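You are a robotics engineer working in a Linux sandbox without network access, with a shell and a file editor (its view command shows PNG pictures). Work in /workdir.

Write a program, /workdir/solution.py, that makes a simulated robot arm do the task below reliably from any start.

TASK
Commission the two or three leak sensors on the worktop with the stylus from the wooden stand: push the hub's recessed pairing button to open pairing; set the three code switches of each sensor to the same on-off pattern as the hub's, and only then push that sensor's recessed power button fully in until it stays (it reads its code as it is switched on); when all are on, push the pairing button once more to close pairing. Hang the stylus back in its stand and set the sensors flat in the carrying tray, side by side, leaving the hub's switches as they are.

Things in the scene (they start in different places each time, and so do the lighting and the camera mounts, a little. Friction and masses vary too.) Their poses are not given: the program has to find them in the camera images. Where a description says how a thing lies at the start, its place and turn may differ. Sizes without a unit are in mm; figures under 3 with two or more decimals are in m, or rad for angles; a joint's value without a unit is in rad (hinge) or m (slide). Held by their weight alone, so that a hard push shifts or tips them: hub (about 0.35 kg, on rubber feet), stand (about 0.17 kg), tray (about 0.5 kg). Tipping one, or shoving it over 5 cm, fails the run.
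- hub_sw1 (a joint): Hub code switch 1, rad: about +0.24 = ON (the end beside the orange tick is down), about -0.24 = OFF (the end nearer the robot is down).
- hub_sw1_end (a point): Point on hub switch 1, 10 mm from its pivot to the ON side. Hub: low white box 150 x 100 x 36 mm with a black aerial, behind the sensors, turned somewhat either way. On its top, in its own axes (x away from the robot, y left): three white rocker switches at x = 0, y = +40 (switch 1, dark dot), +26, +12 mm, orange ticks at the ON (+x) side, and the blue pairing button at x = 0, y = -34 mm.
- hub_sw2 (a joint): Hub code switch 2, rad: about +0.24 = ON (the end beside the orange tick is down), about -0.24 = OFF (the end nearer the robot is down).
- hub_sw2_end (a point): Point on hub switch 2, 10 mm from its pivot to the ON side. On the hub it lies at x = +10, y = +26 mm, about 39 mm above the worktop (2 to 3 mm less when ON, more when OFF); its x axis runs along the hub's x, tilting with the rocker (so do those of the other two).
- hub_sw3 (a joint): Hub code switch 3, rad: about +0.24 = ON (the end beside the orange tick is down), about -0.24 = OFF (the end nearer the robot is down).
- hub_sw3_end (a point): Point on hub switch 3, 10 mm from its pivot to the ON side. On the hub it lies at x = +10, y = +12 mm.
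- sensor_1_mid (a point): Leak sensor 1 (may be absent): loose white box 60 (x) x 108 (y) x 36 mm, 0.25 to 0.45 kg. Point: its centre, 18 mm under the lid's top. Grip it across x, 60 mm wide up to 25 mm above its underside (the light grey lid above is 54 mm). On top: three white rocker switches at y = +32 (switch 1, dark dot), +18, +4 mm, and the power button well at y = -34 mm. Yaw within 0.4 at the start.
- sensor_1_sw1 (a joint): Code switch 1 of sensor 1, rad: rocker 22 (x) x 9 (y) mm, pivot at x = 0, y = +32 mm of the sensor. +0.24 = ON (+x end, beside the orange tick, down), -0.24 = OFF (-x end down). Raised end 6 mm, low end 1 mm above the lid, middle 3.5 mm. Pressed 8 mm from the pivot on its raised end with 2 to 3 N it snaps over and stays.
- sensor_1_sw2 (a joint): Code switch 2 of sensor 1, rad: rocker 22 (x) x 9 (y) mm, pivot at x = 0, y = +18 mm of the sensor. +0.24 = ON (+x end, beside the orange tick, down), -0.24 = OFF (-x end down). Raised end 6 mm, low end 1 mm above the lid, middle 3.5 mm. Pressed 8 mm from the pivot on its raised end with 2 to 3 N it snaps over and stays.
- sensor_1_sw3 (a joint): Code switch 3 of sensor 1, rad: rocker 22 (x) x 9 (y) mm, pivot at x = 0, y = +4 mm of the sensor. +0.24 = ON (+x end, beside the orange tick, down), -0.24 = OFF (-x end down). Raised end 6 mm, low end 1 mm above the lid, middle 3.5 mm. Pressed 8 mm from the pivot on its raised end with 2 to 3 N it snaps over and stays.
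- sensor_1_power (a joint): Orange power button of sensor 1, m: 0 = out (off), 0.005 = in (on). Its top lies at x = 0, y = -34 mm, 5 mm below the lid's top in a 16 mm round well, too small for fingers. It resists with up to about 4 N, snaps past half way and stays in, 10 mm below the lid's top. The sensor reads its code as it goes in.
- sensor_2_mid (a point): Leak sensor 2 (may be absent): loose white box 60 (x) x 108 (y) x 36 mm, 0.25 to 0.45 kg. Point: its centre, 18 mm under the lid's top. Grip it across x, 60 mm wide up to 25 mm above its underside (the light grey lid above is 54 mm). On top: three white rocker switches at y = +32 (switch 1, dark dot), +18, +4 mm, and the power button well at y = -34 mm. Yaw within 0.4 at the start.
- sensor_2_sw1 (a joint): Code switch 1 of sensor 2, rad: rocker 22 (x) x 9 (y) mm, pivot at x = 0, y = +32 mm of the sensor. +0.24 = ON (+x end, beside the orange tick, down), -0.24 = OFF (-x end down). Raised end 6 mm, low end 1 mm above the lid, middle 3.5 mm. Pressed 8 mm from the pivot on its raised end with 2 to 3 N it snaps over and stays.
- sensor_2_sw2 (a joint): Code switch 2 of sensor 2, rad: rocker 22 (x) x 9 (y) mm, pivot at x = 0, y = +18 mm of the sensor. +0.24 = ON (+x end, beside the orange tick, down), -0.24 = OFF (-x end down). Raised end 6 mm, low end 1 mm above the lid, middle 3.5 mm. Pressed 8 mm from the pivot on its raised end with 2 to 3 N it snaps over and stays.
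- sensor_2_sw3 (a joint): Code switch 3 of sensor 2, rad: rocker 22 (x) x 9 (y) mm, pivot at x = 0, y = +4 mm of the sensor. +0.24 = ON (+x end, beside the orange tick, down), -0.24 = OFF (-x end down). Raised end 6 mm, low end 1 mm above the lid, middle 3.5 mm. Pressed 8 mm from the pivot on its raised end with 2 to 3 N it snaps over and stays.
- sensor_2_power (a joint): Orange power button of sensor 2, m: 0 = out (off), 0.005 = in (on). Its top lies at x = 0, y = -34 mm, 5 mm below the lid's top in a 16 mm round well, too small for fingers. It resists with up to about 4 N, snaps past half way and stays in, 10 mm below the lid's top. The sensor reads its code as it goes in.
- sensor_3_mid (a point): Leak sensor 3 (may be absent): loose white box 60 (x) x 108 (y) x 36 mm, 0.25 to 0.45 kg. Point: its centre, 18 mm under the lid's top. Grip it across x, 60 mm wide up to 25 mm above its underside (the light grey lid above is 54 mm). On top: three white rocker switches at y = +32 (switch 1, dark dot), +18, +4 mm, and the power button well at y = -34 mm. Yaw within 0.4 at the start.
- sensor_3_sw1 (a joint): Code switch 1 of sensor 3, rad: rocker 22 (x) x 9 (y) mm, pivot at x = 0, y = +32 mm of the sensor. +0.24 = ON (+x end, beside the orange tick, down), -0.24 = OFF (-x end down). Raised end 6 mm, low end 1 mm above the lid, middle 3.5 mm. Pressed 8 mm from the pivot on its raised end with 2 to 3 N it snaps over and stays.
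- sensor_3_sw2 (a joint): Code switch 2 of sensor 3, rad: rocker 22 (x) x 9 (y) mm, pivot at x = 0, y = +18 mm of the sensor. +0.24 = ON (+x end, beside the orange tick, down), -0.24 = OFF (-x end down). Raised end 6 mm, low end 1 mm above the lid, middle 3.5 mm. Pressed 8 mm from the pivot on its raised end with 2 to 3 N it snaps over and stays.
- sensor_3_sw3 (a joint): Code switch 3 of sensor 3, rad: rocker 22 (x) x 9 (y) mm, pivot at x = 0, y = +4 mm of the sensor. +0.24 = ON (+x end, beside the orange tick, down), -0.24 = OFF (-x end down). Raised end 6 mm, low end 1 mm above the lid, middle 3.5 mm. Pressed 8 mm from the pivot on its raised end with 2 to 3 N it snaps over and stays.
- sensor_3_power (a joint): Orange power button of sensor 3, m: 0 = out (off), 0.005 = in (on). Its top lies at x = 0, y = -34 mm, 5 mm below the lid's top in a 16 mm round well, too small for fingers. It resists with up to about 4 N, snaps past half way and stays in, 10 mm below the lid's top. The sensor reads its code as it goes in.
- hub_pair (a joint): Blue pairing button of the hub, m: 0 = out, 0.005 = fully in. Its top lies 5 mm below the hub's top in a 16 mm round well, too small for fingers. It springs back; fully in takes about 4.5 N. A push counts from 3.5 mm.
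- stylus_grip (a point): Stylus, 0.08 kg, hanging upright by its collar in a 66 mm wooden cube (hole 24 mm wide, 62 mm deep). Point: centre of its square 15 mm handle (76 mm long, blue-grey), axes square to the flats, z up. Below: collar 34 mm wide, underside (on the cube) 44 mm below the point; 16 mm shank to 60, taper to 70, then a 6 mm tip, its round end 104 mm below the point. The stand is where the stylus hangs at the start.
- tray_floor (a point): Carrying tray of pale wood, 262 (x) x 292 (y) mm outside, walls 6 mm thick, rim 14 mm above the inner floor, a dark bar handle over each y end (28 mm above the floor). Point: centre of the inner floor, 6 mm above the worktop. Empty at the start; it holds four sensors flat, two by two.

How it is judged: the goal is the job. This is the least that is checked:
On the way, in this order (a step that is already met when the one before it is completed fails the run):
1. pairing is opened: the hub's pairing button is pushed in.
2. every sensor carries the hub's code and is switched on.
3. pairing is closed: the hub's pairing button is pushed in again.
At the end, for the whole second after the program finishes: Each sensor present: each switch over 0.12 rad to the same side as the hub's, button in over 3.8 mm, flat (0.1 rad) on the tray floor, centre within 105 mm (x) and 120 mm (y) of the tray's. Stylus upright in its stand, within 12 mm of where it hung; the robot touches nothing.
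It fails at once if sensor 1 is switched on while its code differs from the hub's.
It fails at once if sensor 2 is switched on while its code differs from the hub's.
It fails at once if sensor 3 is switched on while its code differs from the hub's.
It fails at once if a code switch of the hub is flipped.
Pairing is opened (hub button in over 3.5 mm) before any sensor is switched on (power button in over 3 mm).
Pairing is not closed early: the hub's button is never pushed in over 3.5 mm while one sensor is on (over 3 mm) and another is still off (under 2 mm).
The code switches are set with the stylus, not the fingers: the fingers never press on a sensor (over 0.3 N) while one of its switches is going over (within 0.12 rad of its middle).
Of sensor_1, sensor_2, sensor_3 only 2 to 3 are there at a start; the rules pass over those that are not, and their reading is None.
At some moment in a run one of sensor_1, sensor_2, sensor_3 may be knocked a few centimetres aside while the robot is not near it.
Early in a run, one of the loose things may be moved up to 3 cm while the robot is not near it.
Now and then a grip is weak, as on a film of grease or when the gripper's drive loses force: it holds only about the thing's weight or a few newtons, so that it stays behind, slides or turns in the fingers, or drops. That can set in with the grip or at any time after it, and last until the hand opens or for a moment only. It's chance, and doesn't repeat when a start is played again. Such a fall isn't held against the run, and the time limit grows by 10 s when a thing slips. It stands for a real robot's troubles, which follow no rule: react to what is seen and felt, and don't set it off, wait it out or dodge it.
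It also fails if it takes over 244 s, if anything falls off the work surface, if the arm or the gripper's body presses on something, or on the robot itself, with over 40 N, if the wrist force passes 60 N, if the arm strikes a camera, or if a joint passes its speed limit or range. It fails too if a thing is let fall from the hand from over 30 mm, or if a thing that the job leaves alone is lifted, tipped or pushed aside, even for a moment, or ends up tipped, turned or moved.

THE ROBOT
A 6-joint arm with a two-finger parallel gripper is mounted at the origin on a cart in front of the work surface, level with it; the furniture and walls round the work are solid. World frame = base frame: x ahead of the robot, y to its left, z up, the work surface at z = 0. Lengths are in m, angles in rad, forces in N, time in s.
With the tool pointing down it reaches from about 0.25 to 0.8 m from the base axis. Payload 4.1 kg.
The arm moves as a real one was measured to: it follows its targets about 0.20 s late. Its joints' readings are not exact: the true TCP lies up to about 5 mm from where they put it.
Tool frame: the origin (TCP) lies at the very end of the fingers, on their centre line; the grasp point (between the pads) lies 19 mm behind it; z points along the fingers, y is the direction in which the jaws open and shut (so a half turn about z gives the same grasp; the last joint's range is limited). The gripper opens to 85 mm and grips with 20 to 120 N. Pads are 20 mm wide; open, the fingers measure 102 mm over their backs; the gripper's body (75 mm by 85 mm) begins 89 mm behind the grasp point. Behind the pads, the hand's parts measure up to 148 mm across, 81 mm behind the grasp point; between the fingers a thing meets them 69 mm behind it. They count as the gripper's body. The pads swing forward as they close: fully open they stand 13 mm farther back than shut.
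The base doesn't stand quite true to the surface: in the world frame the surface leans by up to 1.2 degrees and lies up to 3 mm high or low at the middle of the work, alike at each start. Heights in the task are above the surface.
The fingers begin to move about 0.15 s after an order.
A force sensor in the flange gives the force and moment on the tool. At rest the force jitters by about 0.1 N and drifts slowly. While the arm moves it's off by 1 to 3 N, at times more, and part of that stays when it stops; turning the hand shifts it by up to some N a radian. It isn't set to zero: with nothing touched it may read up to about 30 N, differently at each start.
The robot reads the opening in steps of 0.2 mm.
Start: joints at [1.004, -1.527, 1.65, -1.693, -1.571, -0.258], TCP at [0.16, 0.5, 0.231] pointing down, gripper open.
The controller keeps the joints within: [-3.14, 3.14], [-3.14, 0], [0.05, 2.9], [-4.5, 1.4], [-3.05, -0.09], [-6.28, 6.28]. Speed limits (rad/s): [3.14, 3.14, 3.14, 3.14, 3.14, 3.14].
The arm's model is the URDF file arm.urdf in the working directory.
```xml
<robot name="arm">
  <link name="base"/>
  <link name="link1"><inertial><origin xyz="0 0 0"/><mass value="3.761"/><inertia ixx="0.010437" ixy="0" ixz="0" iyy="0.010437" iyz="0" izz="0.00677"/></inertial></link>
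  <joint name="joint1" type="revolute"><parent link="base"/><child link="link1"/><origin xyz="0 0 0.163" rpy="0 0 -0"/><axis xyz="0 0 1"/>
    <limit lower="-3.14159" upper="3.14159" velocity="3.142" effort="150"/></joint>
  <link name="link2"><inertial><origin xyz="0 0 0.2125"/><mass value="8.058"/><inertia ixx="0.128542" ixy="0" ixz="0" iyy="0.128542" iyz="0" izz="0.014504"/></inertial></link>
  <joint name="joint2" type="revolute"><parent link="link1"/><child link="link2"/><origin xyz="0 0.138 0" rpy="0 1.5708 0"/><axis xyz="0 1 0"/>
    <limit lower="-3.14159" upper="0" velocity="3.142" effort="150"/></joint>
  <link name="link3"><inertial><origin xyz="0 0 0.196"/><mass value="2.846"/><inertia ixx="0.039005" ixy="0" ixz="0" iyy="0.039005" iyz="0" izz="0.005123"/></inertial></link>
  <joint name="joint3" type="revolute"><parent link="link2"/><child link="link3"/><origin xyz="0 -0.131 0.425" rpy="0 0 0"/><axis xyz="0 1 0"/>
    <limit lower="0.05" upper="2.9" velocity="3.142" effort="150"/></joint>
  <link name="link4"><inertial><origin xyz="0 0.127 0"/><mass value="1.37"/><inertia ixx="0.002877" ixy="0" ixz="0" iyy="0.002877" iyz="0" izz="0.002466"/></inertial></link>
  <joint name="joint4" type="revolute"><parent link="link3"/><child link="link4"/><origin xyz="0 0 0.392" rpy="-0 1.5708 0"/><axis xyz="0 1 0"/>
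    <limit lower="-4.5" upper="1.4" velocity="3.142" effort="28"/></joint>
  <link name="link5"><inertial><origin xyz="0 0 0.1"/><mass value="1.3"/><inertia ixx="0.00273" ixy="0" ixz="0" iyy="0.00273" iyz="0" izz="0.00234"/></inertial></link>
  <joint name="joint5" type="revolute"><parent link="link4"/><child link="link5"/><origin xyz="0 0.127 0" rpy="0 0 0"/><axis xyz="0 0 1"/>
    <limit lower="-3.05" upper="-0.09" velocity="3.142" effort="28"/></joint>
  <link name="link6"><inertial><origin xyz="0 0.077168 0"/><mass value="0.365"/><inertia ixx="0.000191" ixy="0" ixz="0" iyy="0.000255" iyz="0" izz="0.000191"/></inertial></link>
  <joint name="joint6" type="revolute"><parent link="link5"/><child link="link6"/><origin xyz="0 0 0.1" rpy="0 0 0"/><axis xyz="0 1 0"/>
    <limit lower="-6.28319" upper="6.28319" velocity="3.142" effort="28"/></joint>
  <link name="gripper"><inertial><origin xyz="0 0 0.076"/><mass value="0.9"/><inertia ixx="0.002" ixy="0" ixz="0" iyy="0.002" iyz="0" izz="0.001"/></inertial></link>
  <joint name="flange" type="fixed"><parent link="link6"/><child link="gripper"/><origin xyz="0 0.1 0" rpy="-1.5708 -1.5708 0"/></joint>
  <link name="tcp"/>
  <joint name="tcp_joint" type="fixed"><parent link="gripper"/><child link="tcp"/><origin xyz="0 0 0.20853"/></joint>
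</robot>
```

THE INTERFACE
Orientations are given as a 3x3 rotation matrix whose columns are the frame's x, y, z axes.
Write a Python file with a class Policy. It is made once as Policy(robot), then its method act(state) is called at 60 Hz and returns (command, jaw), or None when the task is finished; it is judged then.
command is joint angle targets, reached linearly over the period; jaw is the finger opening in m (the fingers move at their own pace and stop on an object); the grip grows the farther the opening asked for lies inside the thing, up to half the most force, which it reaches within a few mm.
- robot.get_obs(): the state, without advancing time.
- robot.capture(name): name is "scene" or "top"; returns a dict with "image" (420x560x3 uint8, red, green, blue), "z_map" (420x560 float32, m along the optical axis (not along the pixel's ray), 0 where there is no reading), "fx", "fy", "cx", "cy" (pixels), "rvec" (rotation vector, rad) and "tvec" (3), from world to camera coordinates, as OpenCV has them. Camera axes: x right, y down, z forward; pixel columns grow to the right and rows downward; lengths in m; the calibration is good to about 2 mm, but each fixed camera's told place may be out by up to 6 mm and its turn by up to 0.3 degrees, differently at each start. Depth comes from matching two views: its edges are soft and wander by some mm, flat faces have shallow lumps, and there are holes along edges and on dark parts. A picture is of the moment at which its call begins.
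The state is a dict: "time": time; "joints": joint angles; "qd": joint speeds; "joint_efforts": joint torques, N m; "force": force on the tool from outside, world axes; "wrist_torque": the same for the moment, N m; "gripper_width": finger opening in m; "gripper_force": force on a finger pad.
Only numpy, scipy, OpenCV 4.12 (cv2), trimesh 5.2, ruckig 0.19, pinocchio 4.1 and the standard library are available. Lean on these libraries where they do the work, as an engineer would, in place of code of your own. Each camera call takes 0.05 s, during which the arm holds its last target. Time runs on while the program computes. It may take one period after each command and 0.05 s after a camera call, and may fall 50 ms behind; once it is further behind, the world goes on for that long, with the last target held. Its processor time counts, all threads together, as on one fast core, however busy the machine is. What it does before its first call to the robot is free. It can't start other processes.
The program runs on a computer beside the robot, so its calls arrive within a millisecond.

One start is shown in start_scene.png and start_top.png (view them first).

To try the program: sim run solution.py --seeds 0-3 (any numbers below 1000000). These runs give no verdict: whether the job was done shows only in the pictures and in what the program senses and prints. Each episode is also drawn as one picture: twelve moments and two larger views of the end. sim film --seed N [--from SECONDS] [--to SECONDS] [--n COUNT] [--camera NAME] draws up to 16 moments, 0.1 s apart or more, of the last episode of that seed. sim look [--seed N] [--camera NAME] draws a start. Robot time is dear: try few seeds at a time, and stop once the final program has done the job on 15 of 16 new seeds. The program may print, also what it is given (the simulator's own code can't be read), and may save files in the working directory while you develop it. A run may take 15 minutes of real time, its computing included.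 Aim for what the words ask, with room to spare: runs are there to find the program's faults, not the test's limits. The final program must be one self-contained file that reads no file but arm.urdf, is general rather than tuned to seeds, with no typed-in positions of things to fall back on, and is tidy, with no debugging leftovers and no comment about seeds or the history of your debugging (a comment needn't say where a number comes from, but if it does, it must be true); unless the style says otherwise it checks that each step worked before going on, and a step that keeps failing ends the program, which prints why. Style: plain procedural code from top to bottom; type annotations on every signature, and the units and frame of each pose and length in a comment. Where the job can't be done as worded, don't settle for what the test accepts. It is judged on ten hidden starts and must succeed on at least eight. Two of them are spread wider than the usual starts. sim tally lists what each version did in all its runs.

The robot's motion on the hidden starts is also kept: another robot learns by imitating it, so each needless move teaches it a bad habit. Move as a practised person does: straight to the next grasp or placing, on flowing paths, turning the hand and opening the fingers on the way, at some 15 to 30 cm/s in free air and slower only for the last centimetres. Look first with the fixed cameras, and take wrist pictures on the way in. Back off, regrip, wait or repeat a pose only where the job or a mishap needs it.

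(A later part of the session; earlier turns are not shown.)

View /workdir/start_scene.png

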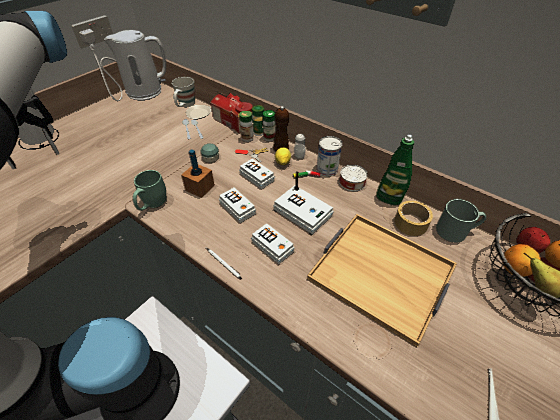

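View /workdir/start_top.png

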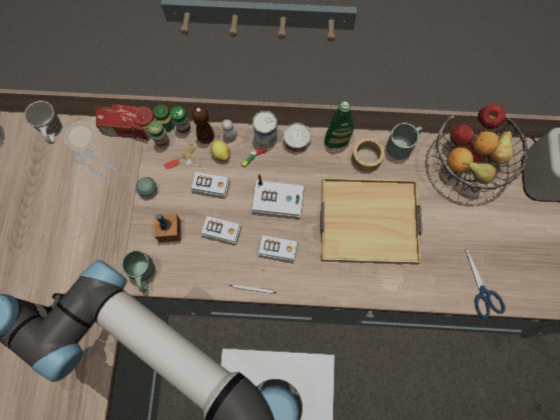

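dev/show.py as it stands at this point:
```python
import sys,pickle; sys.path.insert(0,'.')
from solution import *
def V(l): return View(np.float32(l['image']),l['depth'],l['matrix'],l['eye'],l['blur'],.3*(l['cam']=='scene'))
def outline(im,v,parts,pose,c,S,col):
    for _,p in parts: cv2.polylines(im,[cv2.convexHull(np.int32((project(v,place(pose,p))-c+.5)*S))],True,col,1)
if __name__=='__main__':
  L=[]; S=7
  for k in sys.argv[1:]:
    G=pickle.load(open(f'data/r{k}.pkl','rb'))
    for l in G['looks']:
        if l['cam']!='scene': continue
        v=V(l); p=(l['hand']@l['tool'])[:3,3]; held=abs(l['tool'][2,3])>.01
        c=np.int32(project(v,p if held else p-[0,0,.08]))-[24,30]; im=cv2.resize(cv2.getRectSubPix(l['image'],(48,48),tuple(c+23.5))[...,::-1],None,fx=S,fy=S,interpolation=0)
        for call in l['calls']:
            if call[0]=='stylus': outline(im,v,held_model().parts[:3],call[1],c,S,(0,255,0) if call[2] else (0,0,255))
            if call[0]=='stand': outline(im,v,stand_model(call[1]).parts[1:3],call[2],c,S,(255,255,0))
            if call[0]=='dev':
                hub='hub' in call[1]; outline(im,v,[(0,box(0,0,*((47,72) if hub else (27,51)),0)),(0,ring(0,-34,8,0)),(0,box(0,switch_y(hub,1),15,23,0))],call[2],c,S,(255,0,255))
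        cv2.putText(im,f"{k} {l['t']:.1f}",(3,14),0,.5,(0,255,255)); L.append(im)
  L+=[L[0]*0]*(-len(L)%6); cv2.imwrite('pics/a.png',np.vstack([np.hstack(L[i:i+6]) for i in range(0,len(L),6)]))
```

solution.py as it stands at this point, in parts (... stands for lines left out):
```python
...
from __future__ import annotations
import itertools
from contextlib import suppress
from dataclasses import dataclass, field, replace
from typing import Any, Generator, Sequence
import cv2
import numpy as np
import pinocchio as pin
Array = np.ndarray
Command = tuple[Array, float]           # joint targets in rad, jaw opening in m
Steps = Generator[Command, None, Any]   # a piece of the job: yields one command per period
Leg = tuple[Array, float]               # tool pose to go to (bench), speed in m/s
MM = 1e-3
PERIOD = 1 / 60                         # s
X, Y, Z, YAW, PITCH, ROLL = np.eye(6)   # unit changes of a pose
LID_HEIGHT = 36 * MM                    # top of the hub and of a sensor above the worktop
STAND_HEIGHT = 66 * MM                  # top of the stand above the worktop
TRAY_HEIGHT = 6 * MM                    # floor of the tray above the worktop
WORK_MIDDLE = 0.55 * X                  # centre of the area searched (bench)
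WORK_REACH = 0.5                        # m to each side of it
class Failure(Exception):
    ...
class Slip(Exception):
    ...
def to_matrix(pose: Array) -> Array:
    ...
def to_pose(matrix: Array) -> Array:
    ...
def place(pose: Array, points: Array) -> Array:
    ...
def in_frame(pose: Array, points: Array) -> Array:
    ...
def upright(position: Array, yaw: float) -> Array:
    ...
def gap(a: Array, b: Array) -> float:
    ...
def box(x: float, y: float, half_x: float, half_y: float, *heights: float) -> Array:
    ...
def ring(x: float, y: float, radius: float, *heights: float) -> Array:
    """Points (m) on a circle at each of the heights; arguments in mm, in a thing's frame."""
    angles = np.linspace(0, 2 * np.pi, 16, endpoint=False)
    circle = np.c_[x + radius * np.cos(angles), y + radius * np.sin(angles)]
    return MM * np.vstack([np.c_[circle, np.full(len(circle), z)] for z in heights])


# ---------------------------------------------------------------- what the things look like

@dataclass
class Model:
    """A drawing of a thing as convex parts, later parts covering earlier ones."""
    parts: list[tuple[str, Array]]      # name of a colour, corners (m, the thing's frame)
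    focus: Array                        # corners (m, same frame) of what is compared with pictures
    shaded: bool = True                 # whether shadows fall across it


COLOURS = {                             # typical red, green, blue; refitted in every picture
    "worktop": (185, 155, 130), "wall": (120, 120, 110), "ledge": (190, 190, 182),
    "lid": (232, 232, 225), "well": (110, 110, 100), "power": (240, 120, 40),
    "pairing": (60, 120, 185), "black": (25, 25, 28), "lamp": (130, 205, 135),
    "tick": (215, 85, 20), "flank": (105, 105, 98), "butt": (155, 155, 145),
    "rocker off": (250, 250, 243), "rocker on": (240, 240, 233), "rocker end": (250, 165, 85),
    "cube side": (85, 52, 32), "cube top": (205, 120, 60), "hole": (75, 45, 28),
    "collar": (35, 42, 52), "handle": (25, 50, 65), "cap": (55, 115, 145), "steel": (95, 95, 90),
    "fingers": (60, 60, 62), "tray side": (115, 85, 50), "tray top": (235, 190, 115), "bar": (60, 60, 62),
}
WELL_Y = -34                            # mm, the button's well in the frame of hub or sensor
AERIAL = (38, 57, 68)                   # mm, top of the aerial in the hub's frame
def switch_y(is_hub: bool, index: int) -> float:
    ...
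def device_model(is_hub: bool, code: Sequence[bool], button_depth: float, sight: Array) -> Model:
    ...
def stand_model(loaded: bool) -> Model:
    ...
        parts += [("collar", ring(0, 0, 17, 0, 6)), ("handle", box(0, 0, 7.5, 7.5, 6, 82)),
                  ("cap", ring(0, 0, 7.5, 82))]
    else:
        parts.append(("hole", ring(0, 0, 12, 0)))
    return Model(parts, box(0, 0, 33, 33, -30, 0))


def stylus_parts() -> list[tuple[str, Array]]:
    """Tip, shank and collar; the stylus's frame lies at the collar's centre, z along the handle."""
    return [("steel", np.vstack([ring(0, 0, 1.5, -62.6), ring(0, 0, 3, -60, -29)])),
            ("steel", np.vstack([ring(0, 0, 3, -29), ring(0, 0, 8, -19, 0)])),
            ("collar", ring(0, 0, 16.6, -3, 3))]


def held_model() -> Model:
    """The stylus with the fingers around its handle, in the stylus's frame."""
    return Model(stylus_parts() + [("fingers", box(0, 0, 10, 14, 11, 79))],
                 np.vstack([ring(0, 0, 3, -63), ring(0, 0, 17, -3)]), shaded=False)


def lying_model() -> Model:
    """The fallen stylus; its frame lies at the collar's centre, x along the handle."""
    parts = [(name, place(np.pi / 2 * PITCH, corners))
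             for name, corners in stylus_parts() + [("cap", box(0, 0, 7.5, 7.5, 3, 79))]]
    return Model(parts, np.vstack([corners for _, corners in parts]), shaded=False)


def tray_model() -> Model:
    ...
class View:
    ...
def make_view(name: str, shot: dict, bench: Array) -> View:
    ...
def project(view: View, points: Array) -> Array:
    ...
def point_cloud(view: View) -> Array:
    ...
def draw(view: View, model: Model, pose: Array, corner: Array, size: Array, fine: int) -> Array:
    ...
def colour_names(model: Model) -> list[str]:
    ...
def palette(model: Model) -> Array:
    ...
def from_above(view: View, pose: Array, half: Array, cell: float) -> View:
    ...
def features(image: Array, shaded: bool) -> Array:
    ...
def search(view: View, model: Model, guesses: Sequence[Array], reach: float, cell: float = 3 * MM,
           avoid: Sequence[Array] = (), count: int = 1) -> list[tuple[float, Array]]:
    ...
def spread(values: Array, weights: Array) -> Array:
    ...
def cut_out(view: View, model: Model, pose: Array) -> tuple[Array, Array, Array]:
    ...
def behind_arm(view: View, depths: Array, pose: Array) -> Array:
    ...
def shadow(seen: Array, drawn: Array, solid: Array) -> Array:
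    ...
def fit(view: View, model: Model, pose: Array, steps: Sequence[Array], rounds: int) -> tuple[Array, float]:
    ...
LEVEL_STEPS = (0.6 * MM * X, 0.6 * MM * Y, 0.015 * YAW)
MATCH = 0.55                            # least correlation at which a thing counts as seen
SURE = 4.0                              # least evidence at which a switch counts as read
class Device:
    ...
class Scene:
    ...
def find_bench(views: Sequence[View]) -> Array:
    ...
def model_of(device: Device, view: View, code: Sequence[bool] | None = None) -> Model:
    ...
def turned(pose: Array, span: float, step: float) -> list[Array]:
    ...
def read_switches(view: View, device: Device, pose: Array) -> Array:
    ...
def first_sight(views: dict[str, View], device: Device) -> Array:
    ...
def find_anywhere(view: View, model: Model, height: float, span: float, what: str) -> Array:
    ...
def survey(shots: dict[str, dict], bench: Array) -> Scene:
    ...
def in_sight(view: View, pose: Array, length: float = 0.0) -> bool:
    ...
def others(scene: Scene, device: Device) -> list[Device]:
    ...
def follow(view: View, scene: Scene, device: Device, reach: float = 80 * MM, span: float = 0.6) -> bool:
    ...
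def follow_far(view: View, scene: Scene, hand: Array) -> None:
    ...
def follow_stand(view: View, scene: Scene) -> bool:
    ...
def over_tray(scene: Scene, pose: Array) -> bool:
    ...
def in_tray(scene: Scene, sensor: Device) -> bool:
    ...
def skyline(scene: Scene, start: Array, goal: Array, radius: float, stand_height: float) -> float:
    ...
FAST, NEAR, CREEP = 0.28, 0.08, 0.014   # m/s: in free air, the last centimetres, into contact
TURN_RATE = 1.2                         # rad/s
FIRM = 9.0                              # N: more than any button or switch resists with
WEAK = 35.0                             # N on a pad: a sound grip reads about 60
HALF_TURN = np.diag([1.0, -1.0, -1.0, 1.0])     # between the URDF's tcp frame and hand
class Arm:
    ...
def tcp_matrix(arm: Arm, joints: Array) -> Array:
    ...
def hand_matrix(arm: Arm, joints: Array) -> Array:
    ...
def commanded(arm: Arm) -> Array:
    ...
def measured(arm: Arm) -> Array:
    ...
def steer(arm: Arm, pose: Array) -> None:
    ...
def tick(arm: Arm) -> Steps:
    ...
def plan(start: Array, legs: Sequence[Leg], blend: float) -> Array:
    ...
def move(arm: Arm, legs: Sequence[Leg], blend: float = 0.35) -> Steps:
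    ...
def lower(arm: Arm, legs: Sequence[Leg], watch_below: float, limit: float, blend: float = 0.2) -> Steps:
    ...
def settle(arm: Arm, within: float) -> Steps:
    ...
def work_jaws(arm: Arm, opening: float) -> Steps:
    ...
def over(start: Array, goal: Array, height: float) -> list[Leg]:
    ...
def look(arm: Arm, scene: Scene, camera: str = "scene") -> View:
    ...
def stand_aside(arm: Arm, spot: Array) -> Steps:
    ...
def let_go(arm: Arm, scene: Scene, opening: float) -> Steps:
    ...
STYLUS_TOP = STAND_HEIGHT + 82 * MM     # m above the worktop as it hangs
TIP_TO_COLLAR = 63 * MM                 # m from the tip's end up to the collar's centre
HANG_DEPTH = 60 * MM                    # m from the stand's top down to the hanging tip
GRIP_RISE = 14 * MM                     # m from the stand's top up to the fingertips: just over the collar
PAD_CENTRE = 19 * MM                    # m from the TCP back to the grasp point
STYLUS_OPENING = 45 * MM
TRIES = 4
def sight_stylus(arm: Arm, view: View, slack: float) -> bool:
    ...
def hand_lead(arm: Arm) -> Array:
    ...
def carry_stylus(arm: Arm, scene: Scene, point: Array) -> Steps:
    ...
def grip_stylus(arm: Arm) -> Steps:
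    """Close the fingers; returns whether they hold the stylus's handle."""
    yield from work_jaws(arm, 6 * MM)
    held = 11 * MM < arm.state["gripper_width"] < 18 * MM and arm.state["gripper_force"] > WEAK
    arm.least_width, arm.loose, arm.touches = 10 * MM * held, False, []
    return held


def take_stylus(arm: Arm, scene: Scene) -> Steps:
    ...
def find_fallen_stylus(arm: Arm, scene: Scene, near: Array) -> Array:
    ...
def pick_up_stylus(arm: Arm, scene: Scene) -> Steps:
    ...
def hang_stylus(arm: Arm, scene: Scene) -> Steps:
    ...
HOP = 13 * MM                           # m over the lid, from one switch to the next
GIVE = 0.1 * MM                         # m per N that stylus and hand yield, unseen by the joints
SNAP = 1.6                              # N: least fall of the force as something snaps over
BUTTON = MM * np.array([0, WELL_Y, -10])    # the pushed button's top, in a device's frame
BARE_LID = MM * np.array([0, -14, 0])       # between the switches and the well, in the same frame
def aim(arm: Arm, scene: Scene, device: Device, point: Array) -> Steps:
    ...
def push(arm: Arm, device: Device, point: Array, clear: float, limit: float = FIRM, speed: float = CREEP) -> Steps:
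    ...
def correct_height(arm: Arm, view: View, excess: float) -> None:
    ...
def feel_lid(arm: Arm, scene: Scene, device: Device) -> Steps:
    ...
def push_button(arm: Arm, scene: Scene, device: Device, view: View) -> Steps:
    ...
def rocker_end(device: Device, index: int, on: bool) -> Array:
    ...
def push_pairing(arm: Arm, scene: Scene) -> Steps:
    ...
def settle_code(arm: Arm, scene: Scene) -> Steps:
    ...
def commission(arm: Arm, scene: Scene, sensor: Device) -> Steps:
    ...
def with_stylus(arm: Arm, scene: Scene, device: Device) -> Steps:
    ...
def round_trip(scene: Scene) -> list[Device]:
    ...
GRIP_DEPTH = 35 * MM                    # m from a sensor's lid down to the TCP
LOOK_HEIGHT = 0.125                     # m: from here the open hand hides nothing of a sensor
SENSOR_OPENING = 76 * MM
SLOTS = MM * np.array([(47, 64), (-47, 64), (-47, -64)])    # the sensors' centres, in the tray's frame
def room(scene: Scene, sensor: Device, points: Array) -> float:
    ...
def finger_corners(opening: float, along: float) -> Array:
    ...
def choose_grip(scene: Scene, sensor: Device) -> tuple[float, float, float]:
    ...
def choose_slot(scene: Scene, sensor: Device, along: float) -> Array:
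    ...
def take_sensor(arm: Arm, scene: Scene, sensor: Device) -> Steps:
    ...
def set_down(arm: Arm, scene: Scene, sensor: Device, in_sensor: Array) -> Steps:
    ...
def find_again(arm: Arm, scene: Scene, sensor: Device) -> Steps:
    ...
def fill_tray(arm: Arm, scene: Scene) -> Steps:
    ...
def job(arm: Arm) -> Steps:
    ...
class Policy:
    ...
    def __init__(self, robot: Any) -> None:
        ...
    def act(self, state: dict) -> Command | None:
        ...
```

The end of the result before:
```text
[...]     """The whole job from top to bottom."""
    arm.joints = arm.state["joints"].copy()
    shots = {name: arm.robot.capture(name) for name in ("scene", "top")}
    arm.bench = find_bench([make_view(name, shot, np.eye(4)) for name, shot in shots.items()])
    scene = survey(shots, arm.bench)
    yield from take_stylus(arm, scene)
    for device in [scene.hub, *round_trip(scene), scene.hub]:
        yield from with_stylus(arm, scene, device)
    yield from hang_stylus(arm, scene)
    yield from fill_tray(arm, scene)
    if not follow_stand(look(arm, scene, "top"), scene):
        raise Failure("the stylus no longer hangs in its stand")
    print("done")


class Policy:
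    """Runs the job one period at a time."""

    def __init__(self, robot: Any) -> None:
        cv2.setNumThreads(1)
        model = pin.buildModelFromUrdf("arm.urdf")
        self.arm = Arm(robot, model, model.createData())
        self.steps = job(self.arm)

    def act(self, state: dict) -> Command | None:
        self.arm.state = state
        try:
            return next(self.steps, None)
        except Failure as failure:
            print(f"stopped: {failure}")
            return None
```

```bash
cd /workdir && python - <<'E'
import re
s=open('solution.py').read()
s=s.replace('''def stylus_parts() -> list[tuple[str, Array]]:
    """Tip, shank and collar; the stylus's frame lies at the collar's centre, z along the handle."""
    return [("steel", np.vstack([ring(0, 0, 1.5, -62.6), ring(0, 0, 3, -60, -29)])),
            ("steel", np.vstack([ring(0, 0, 3, -29), ring(0, 0, 8, -19, 0)])),''','''def stylus_parts(steel: str) -> list[tuple[str, Array]]:
    """Tip, shank and collar; the stylus's frame lies at the collar's centre, z along the handle."""
    return [(steel, np.vstack([ring(0, 0, 1.5, -62.6), ring(0, 0, 3, -60, -29)])),
            (steel, np.vstack([ring(0, 0, 3, -29), ring(0, 0, 8, -19, 0)])),''')
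s=s.replace('stylus_parts() + [("fingers"','stylus_parts("steel") + [("fingers"')
s=s.replace('stylus_parts() + [("cap"','stylus_parts("lit steel") + [("cap"')
s=s.replace('''    "fingers": (60, 60, 62), "tray side": (115, 85, 50), "tray top": (235, 190, 115), "bar": (60, 60, 62),''','''    "lit steel": (205, 205, 200), "fingers": (60, 60, 62),
    "tray side": (115, 85, 50), "tray top": (235, 190, 115), "bar": (60, 60, 62),''')
s=s.replace('''    yield from work_jaws(arm, 6 * MM)
    held = 11 * MM < arm.state["gripper_width"] < 18 * MM and arm.state["gripper_force"] > WEAK
    arm.least_width, arm.loose, arm.touches = 10 * MM * held, False, []''','''    yield from work_jaws(arm, 1 * MM)   # the pads yield, so the handle reads 9 to 15 mm
    held = 7 * MM < arm.state["gripper_width"] < 18 * MM and arm.state["gripper_force"] > WEAK
    arm.least_width, arm.loose, arm.touches = 5 * MM * held, False, []''')
open('solution.py','w').write(s)
E
cat dev/show.py | head -30
cat > dev/t15.py <<'E'
import sys,pickle; sys.path.insert(0,'.')
from solution import *
from show import V,outline
np.set_printoptions(precision=1,suppress=True,linewidth=250)
L=[]
for k in ('35953','91243'):
    G=pickle.load(open(f'data/r{k}.pkl','rb'))
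    ls=[l for l in G['looks'] if 15<l['t']<16]
    print([(round(l['t'],2),l['cam']) for l in ls])
    top=[l for l in ls if l['cam']=='top'][-1]; v=V(top); model=lying_model()
    near={'35953':[.6179,.113],'91243':[.5679,.1721]}[k]
    r=search(v,model,turned(np.r_[near,.017,0,.12,0],np.pi,np.pi/18),.2,count=3); print([(round(a,2),b[:4]*[1e3,1e3,1e3,57.3]) for a,b in r])
    p=fit(v,model,r[0][1],LEVEL_STEPS,5)[0]; print(p[:4]*[1e3,1e3,1e3,57.3])
    row=[]
    for l in ls:
        v=V(l); S=8; c=np.int32(project(v,p[:3]))-36; im=cv2.resize(cv2.getRectSubPix(l['image'],(72,72),tuple(c+35.5))[...,::-1],None,fx=S,fy=S,interpolation=0)
        outline(im,v,lying_model().parts,p,c,S,(0,255,0)); row.append(im)
    L.append(np.hstack(row[:3]))
cv2.imwrite('pics/a.png',np.vstack(L))
E
python dev/t15.py
```

```text
import sys,pickle; sys.path.insert(0,'.')
from solution import *
def V(l): return View(np.float32(l['image']),l['depth'],l['matrix'],l['eye'],l['blur'],.3*(l['cam']=='scene'))
def outline(im,v,parts,pose,c,S,col):
    for _,p in parts: cv2.polylines(im,[cv2.convexHull(np.int32((project(v,place(pose,p))-c+.5)*S))],True,col,1)
if __name__=='__main__':
  L=[]; S=7
  for k in sys.argv[1:]:
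    G=pickle.load(open(f'data/r{k}.pkl','rb'))
    for l in G['looks']:
        if l['cam']!='scene': continue
        v=V(l); p=(l['hand']@l['tool'])[:3,3]; held=abs(l['tool'][2,3])>.01
        c=np.int32(project(v,p if held else p-[0,0,.08]))-[24,30]; im=cv2.resize(cv2.getRectSubPix(l['image'],(48,48),tuple(c+23.5))[...,::-1],None,fx=S,fy=S,interpolation=0)
        for call in l['calls']:
            if call[0]=='stylus': outline(im,v,held_model().parts[:3],call[1],c,S,(0,255,0) if call[2] else (0,0,255))
            if call[0]=='stand': outline(im,v,stand_model(call[1]).parts[1:3],call[2],c,S,(255,255,0))
            if call[0]=='dev':
                hub='hub' in call[1]; outline(im,v,[(0,box(0,0,*((47,72) if hub else (27,51)),0)),(0,ring(0,-34,8,0)),(0,box(0,switch_y(hub,1),15,23,0))],call[2],c,S,(255,0,255))
        cv2.putText(im,f"{k} {l['t']:.1f}",(3,14),0,.5,(0,255,255)); L.append(im)
  L+=[L[0]*0]*(-len(L)%6); cv2.imwrite('pics/a.png',np.vstack([np.hstack(L[i:i+6]) for i in range(0,len(L),6)]))
[(15.32, 'top'), (15.37, 'top'), (15.42, 'scene')]
[(0.84, array([623.5, 115.1,  17. , -70. ])), (0.73, array([653.9,  50.6,  17. , 120. ])), (0.62, array([799.5, 110.5,  17. , -60. ]))]
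[622.3 114.9  17.  -67.6]
[(15.5, 'top'), (15.55, 'top'), (15.6, 'scene')]
[(0.8, array([570.9, 171.6,  17. ,  80. ])), (0.76, array([576.9, 244.1,  17. , -90. ])), (0.63, array([342. , 330.3,  17. , 100. ]))]
[568.9 171.3  17.   78.9]
```

View /workdir/pics/a.png

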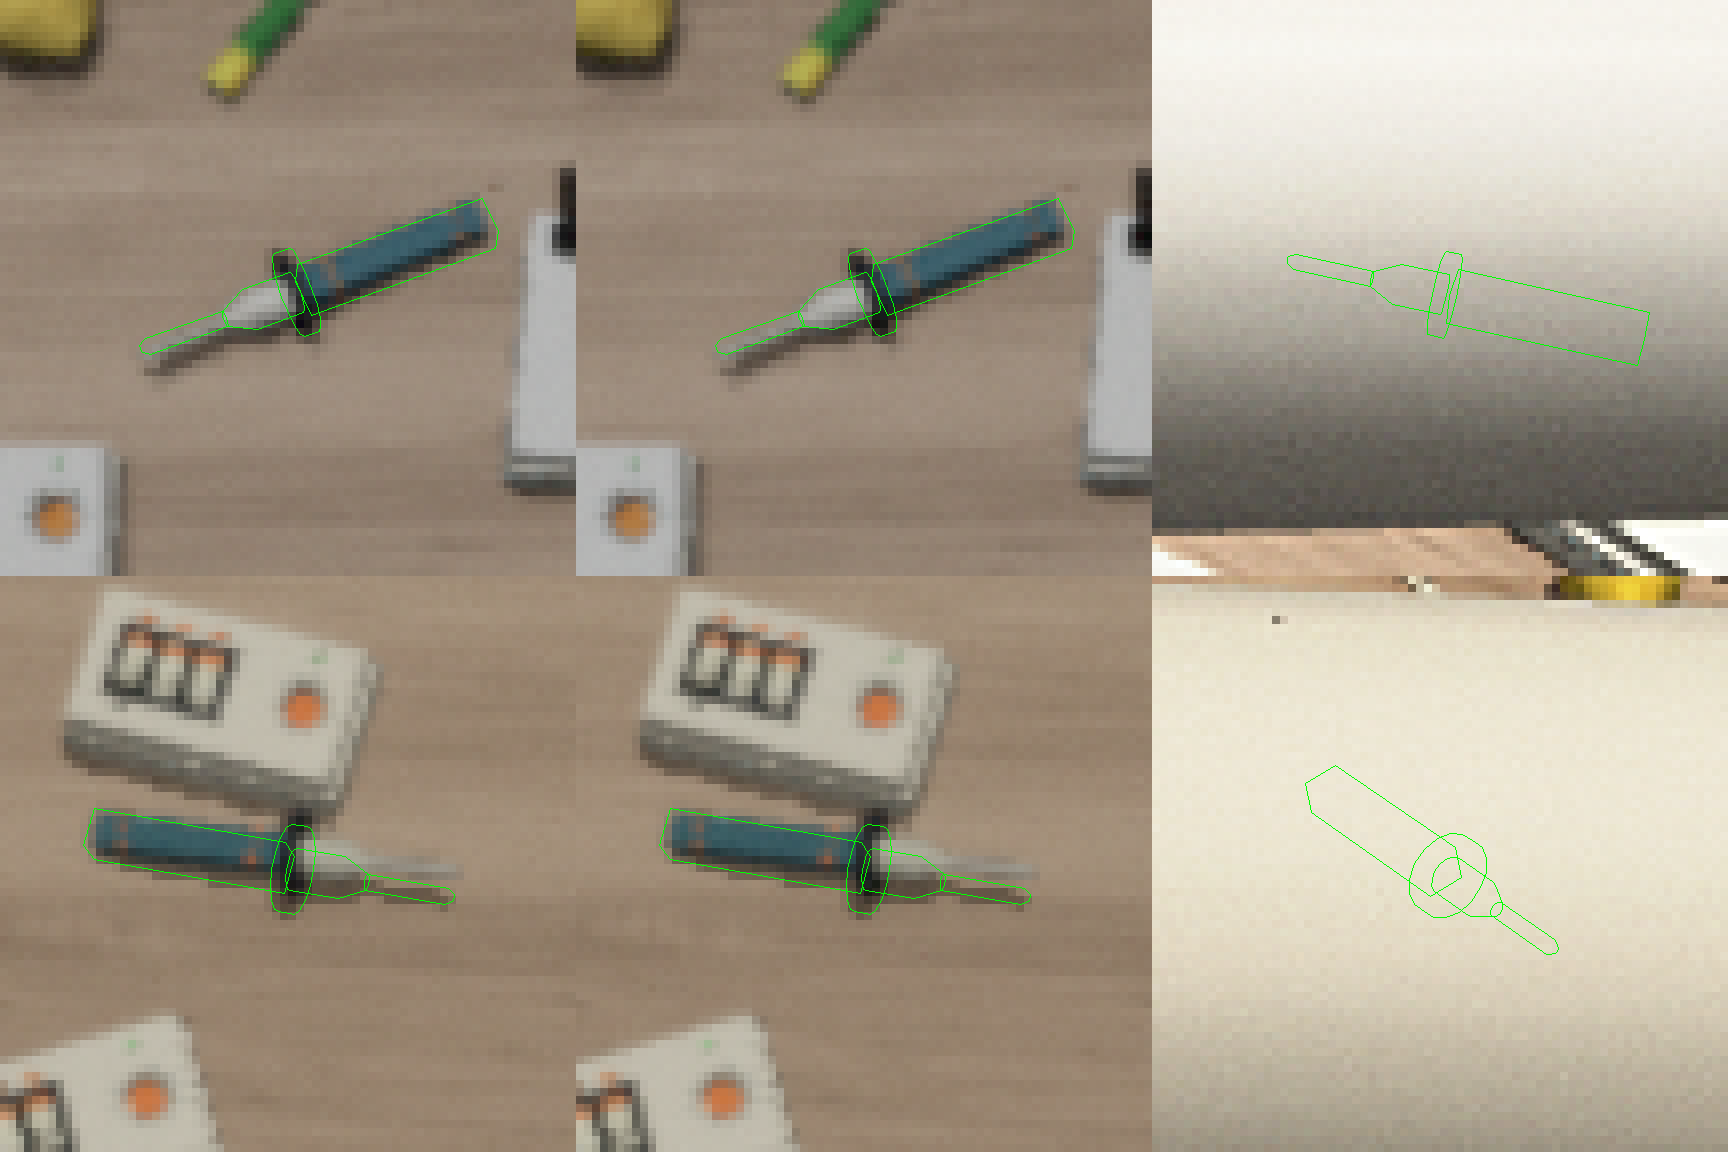

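```bash
cd /workdir && sed -i 's/^    p=fit(v,model,r\[0\]\[1\],LEVEL_STEPS,5)\[0\]/    q=search(v,model,turned(r[0][1],.2,.04),8e-3,2e-3)[0]; print(q[0],q[1][:4]*[1e3,1e3,1e3,57.3]); print(fit(v,model,q[1],LEVEL_STEPS,5)[0][:4]*[1e3,1e3,1e3,57.3]); p=q[1]/' dev/t15.py && python dev/t15.py
python - <<'E'
import pickle,numpy as np
G=pickle.load(open('/workdir/data/r91243.pkl','rb'))
for n,s in G['shots'].items():
    import cv2
    R=cv2.Rodrigues(np.array(s['rvec']))[0]; print(n,-R.T@s['tvec'])
E
```

View /workdir/pics/a.png

```text
[(15.32, 'top'), (15.37, 'top'), (15.42, 'scene')]
[(0.84, array([623.5, 115.1,  17. , -70. ])), (0.73, array([653.9,  50.6,  17. , 120. ])), (0.62, array([799.5, 110.5,  17. , -60. ]))]
0.854751706123352 [621.7 114.2  17.  -65.4]
[622.1 114.9  17.  -67.1]
[621.7 114.2  17.  -65.4]
[(15.5, 'top'), (15.55, 'top'), (15.6, 'scene')]
[(0.8, array([570.9, 171.6,  17. ,  80. ])), (0.76, array([576.9, 244.1,  17. , -90. ])), (0.63, array([342. , 330.3,  17. , 100. ]))]
0.8246526718139648 [572.8 171.3  17.   82.3]
[572.3 171.1  17.   82.8]
[572.8 171.3  17.   82.3]
scene [ 0.03014915 -0.34435673  0.77803961]
top [ 0.08972068 -0.00938597  1.47062656]
```

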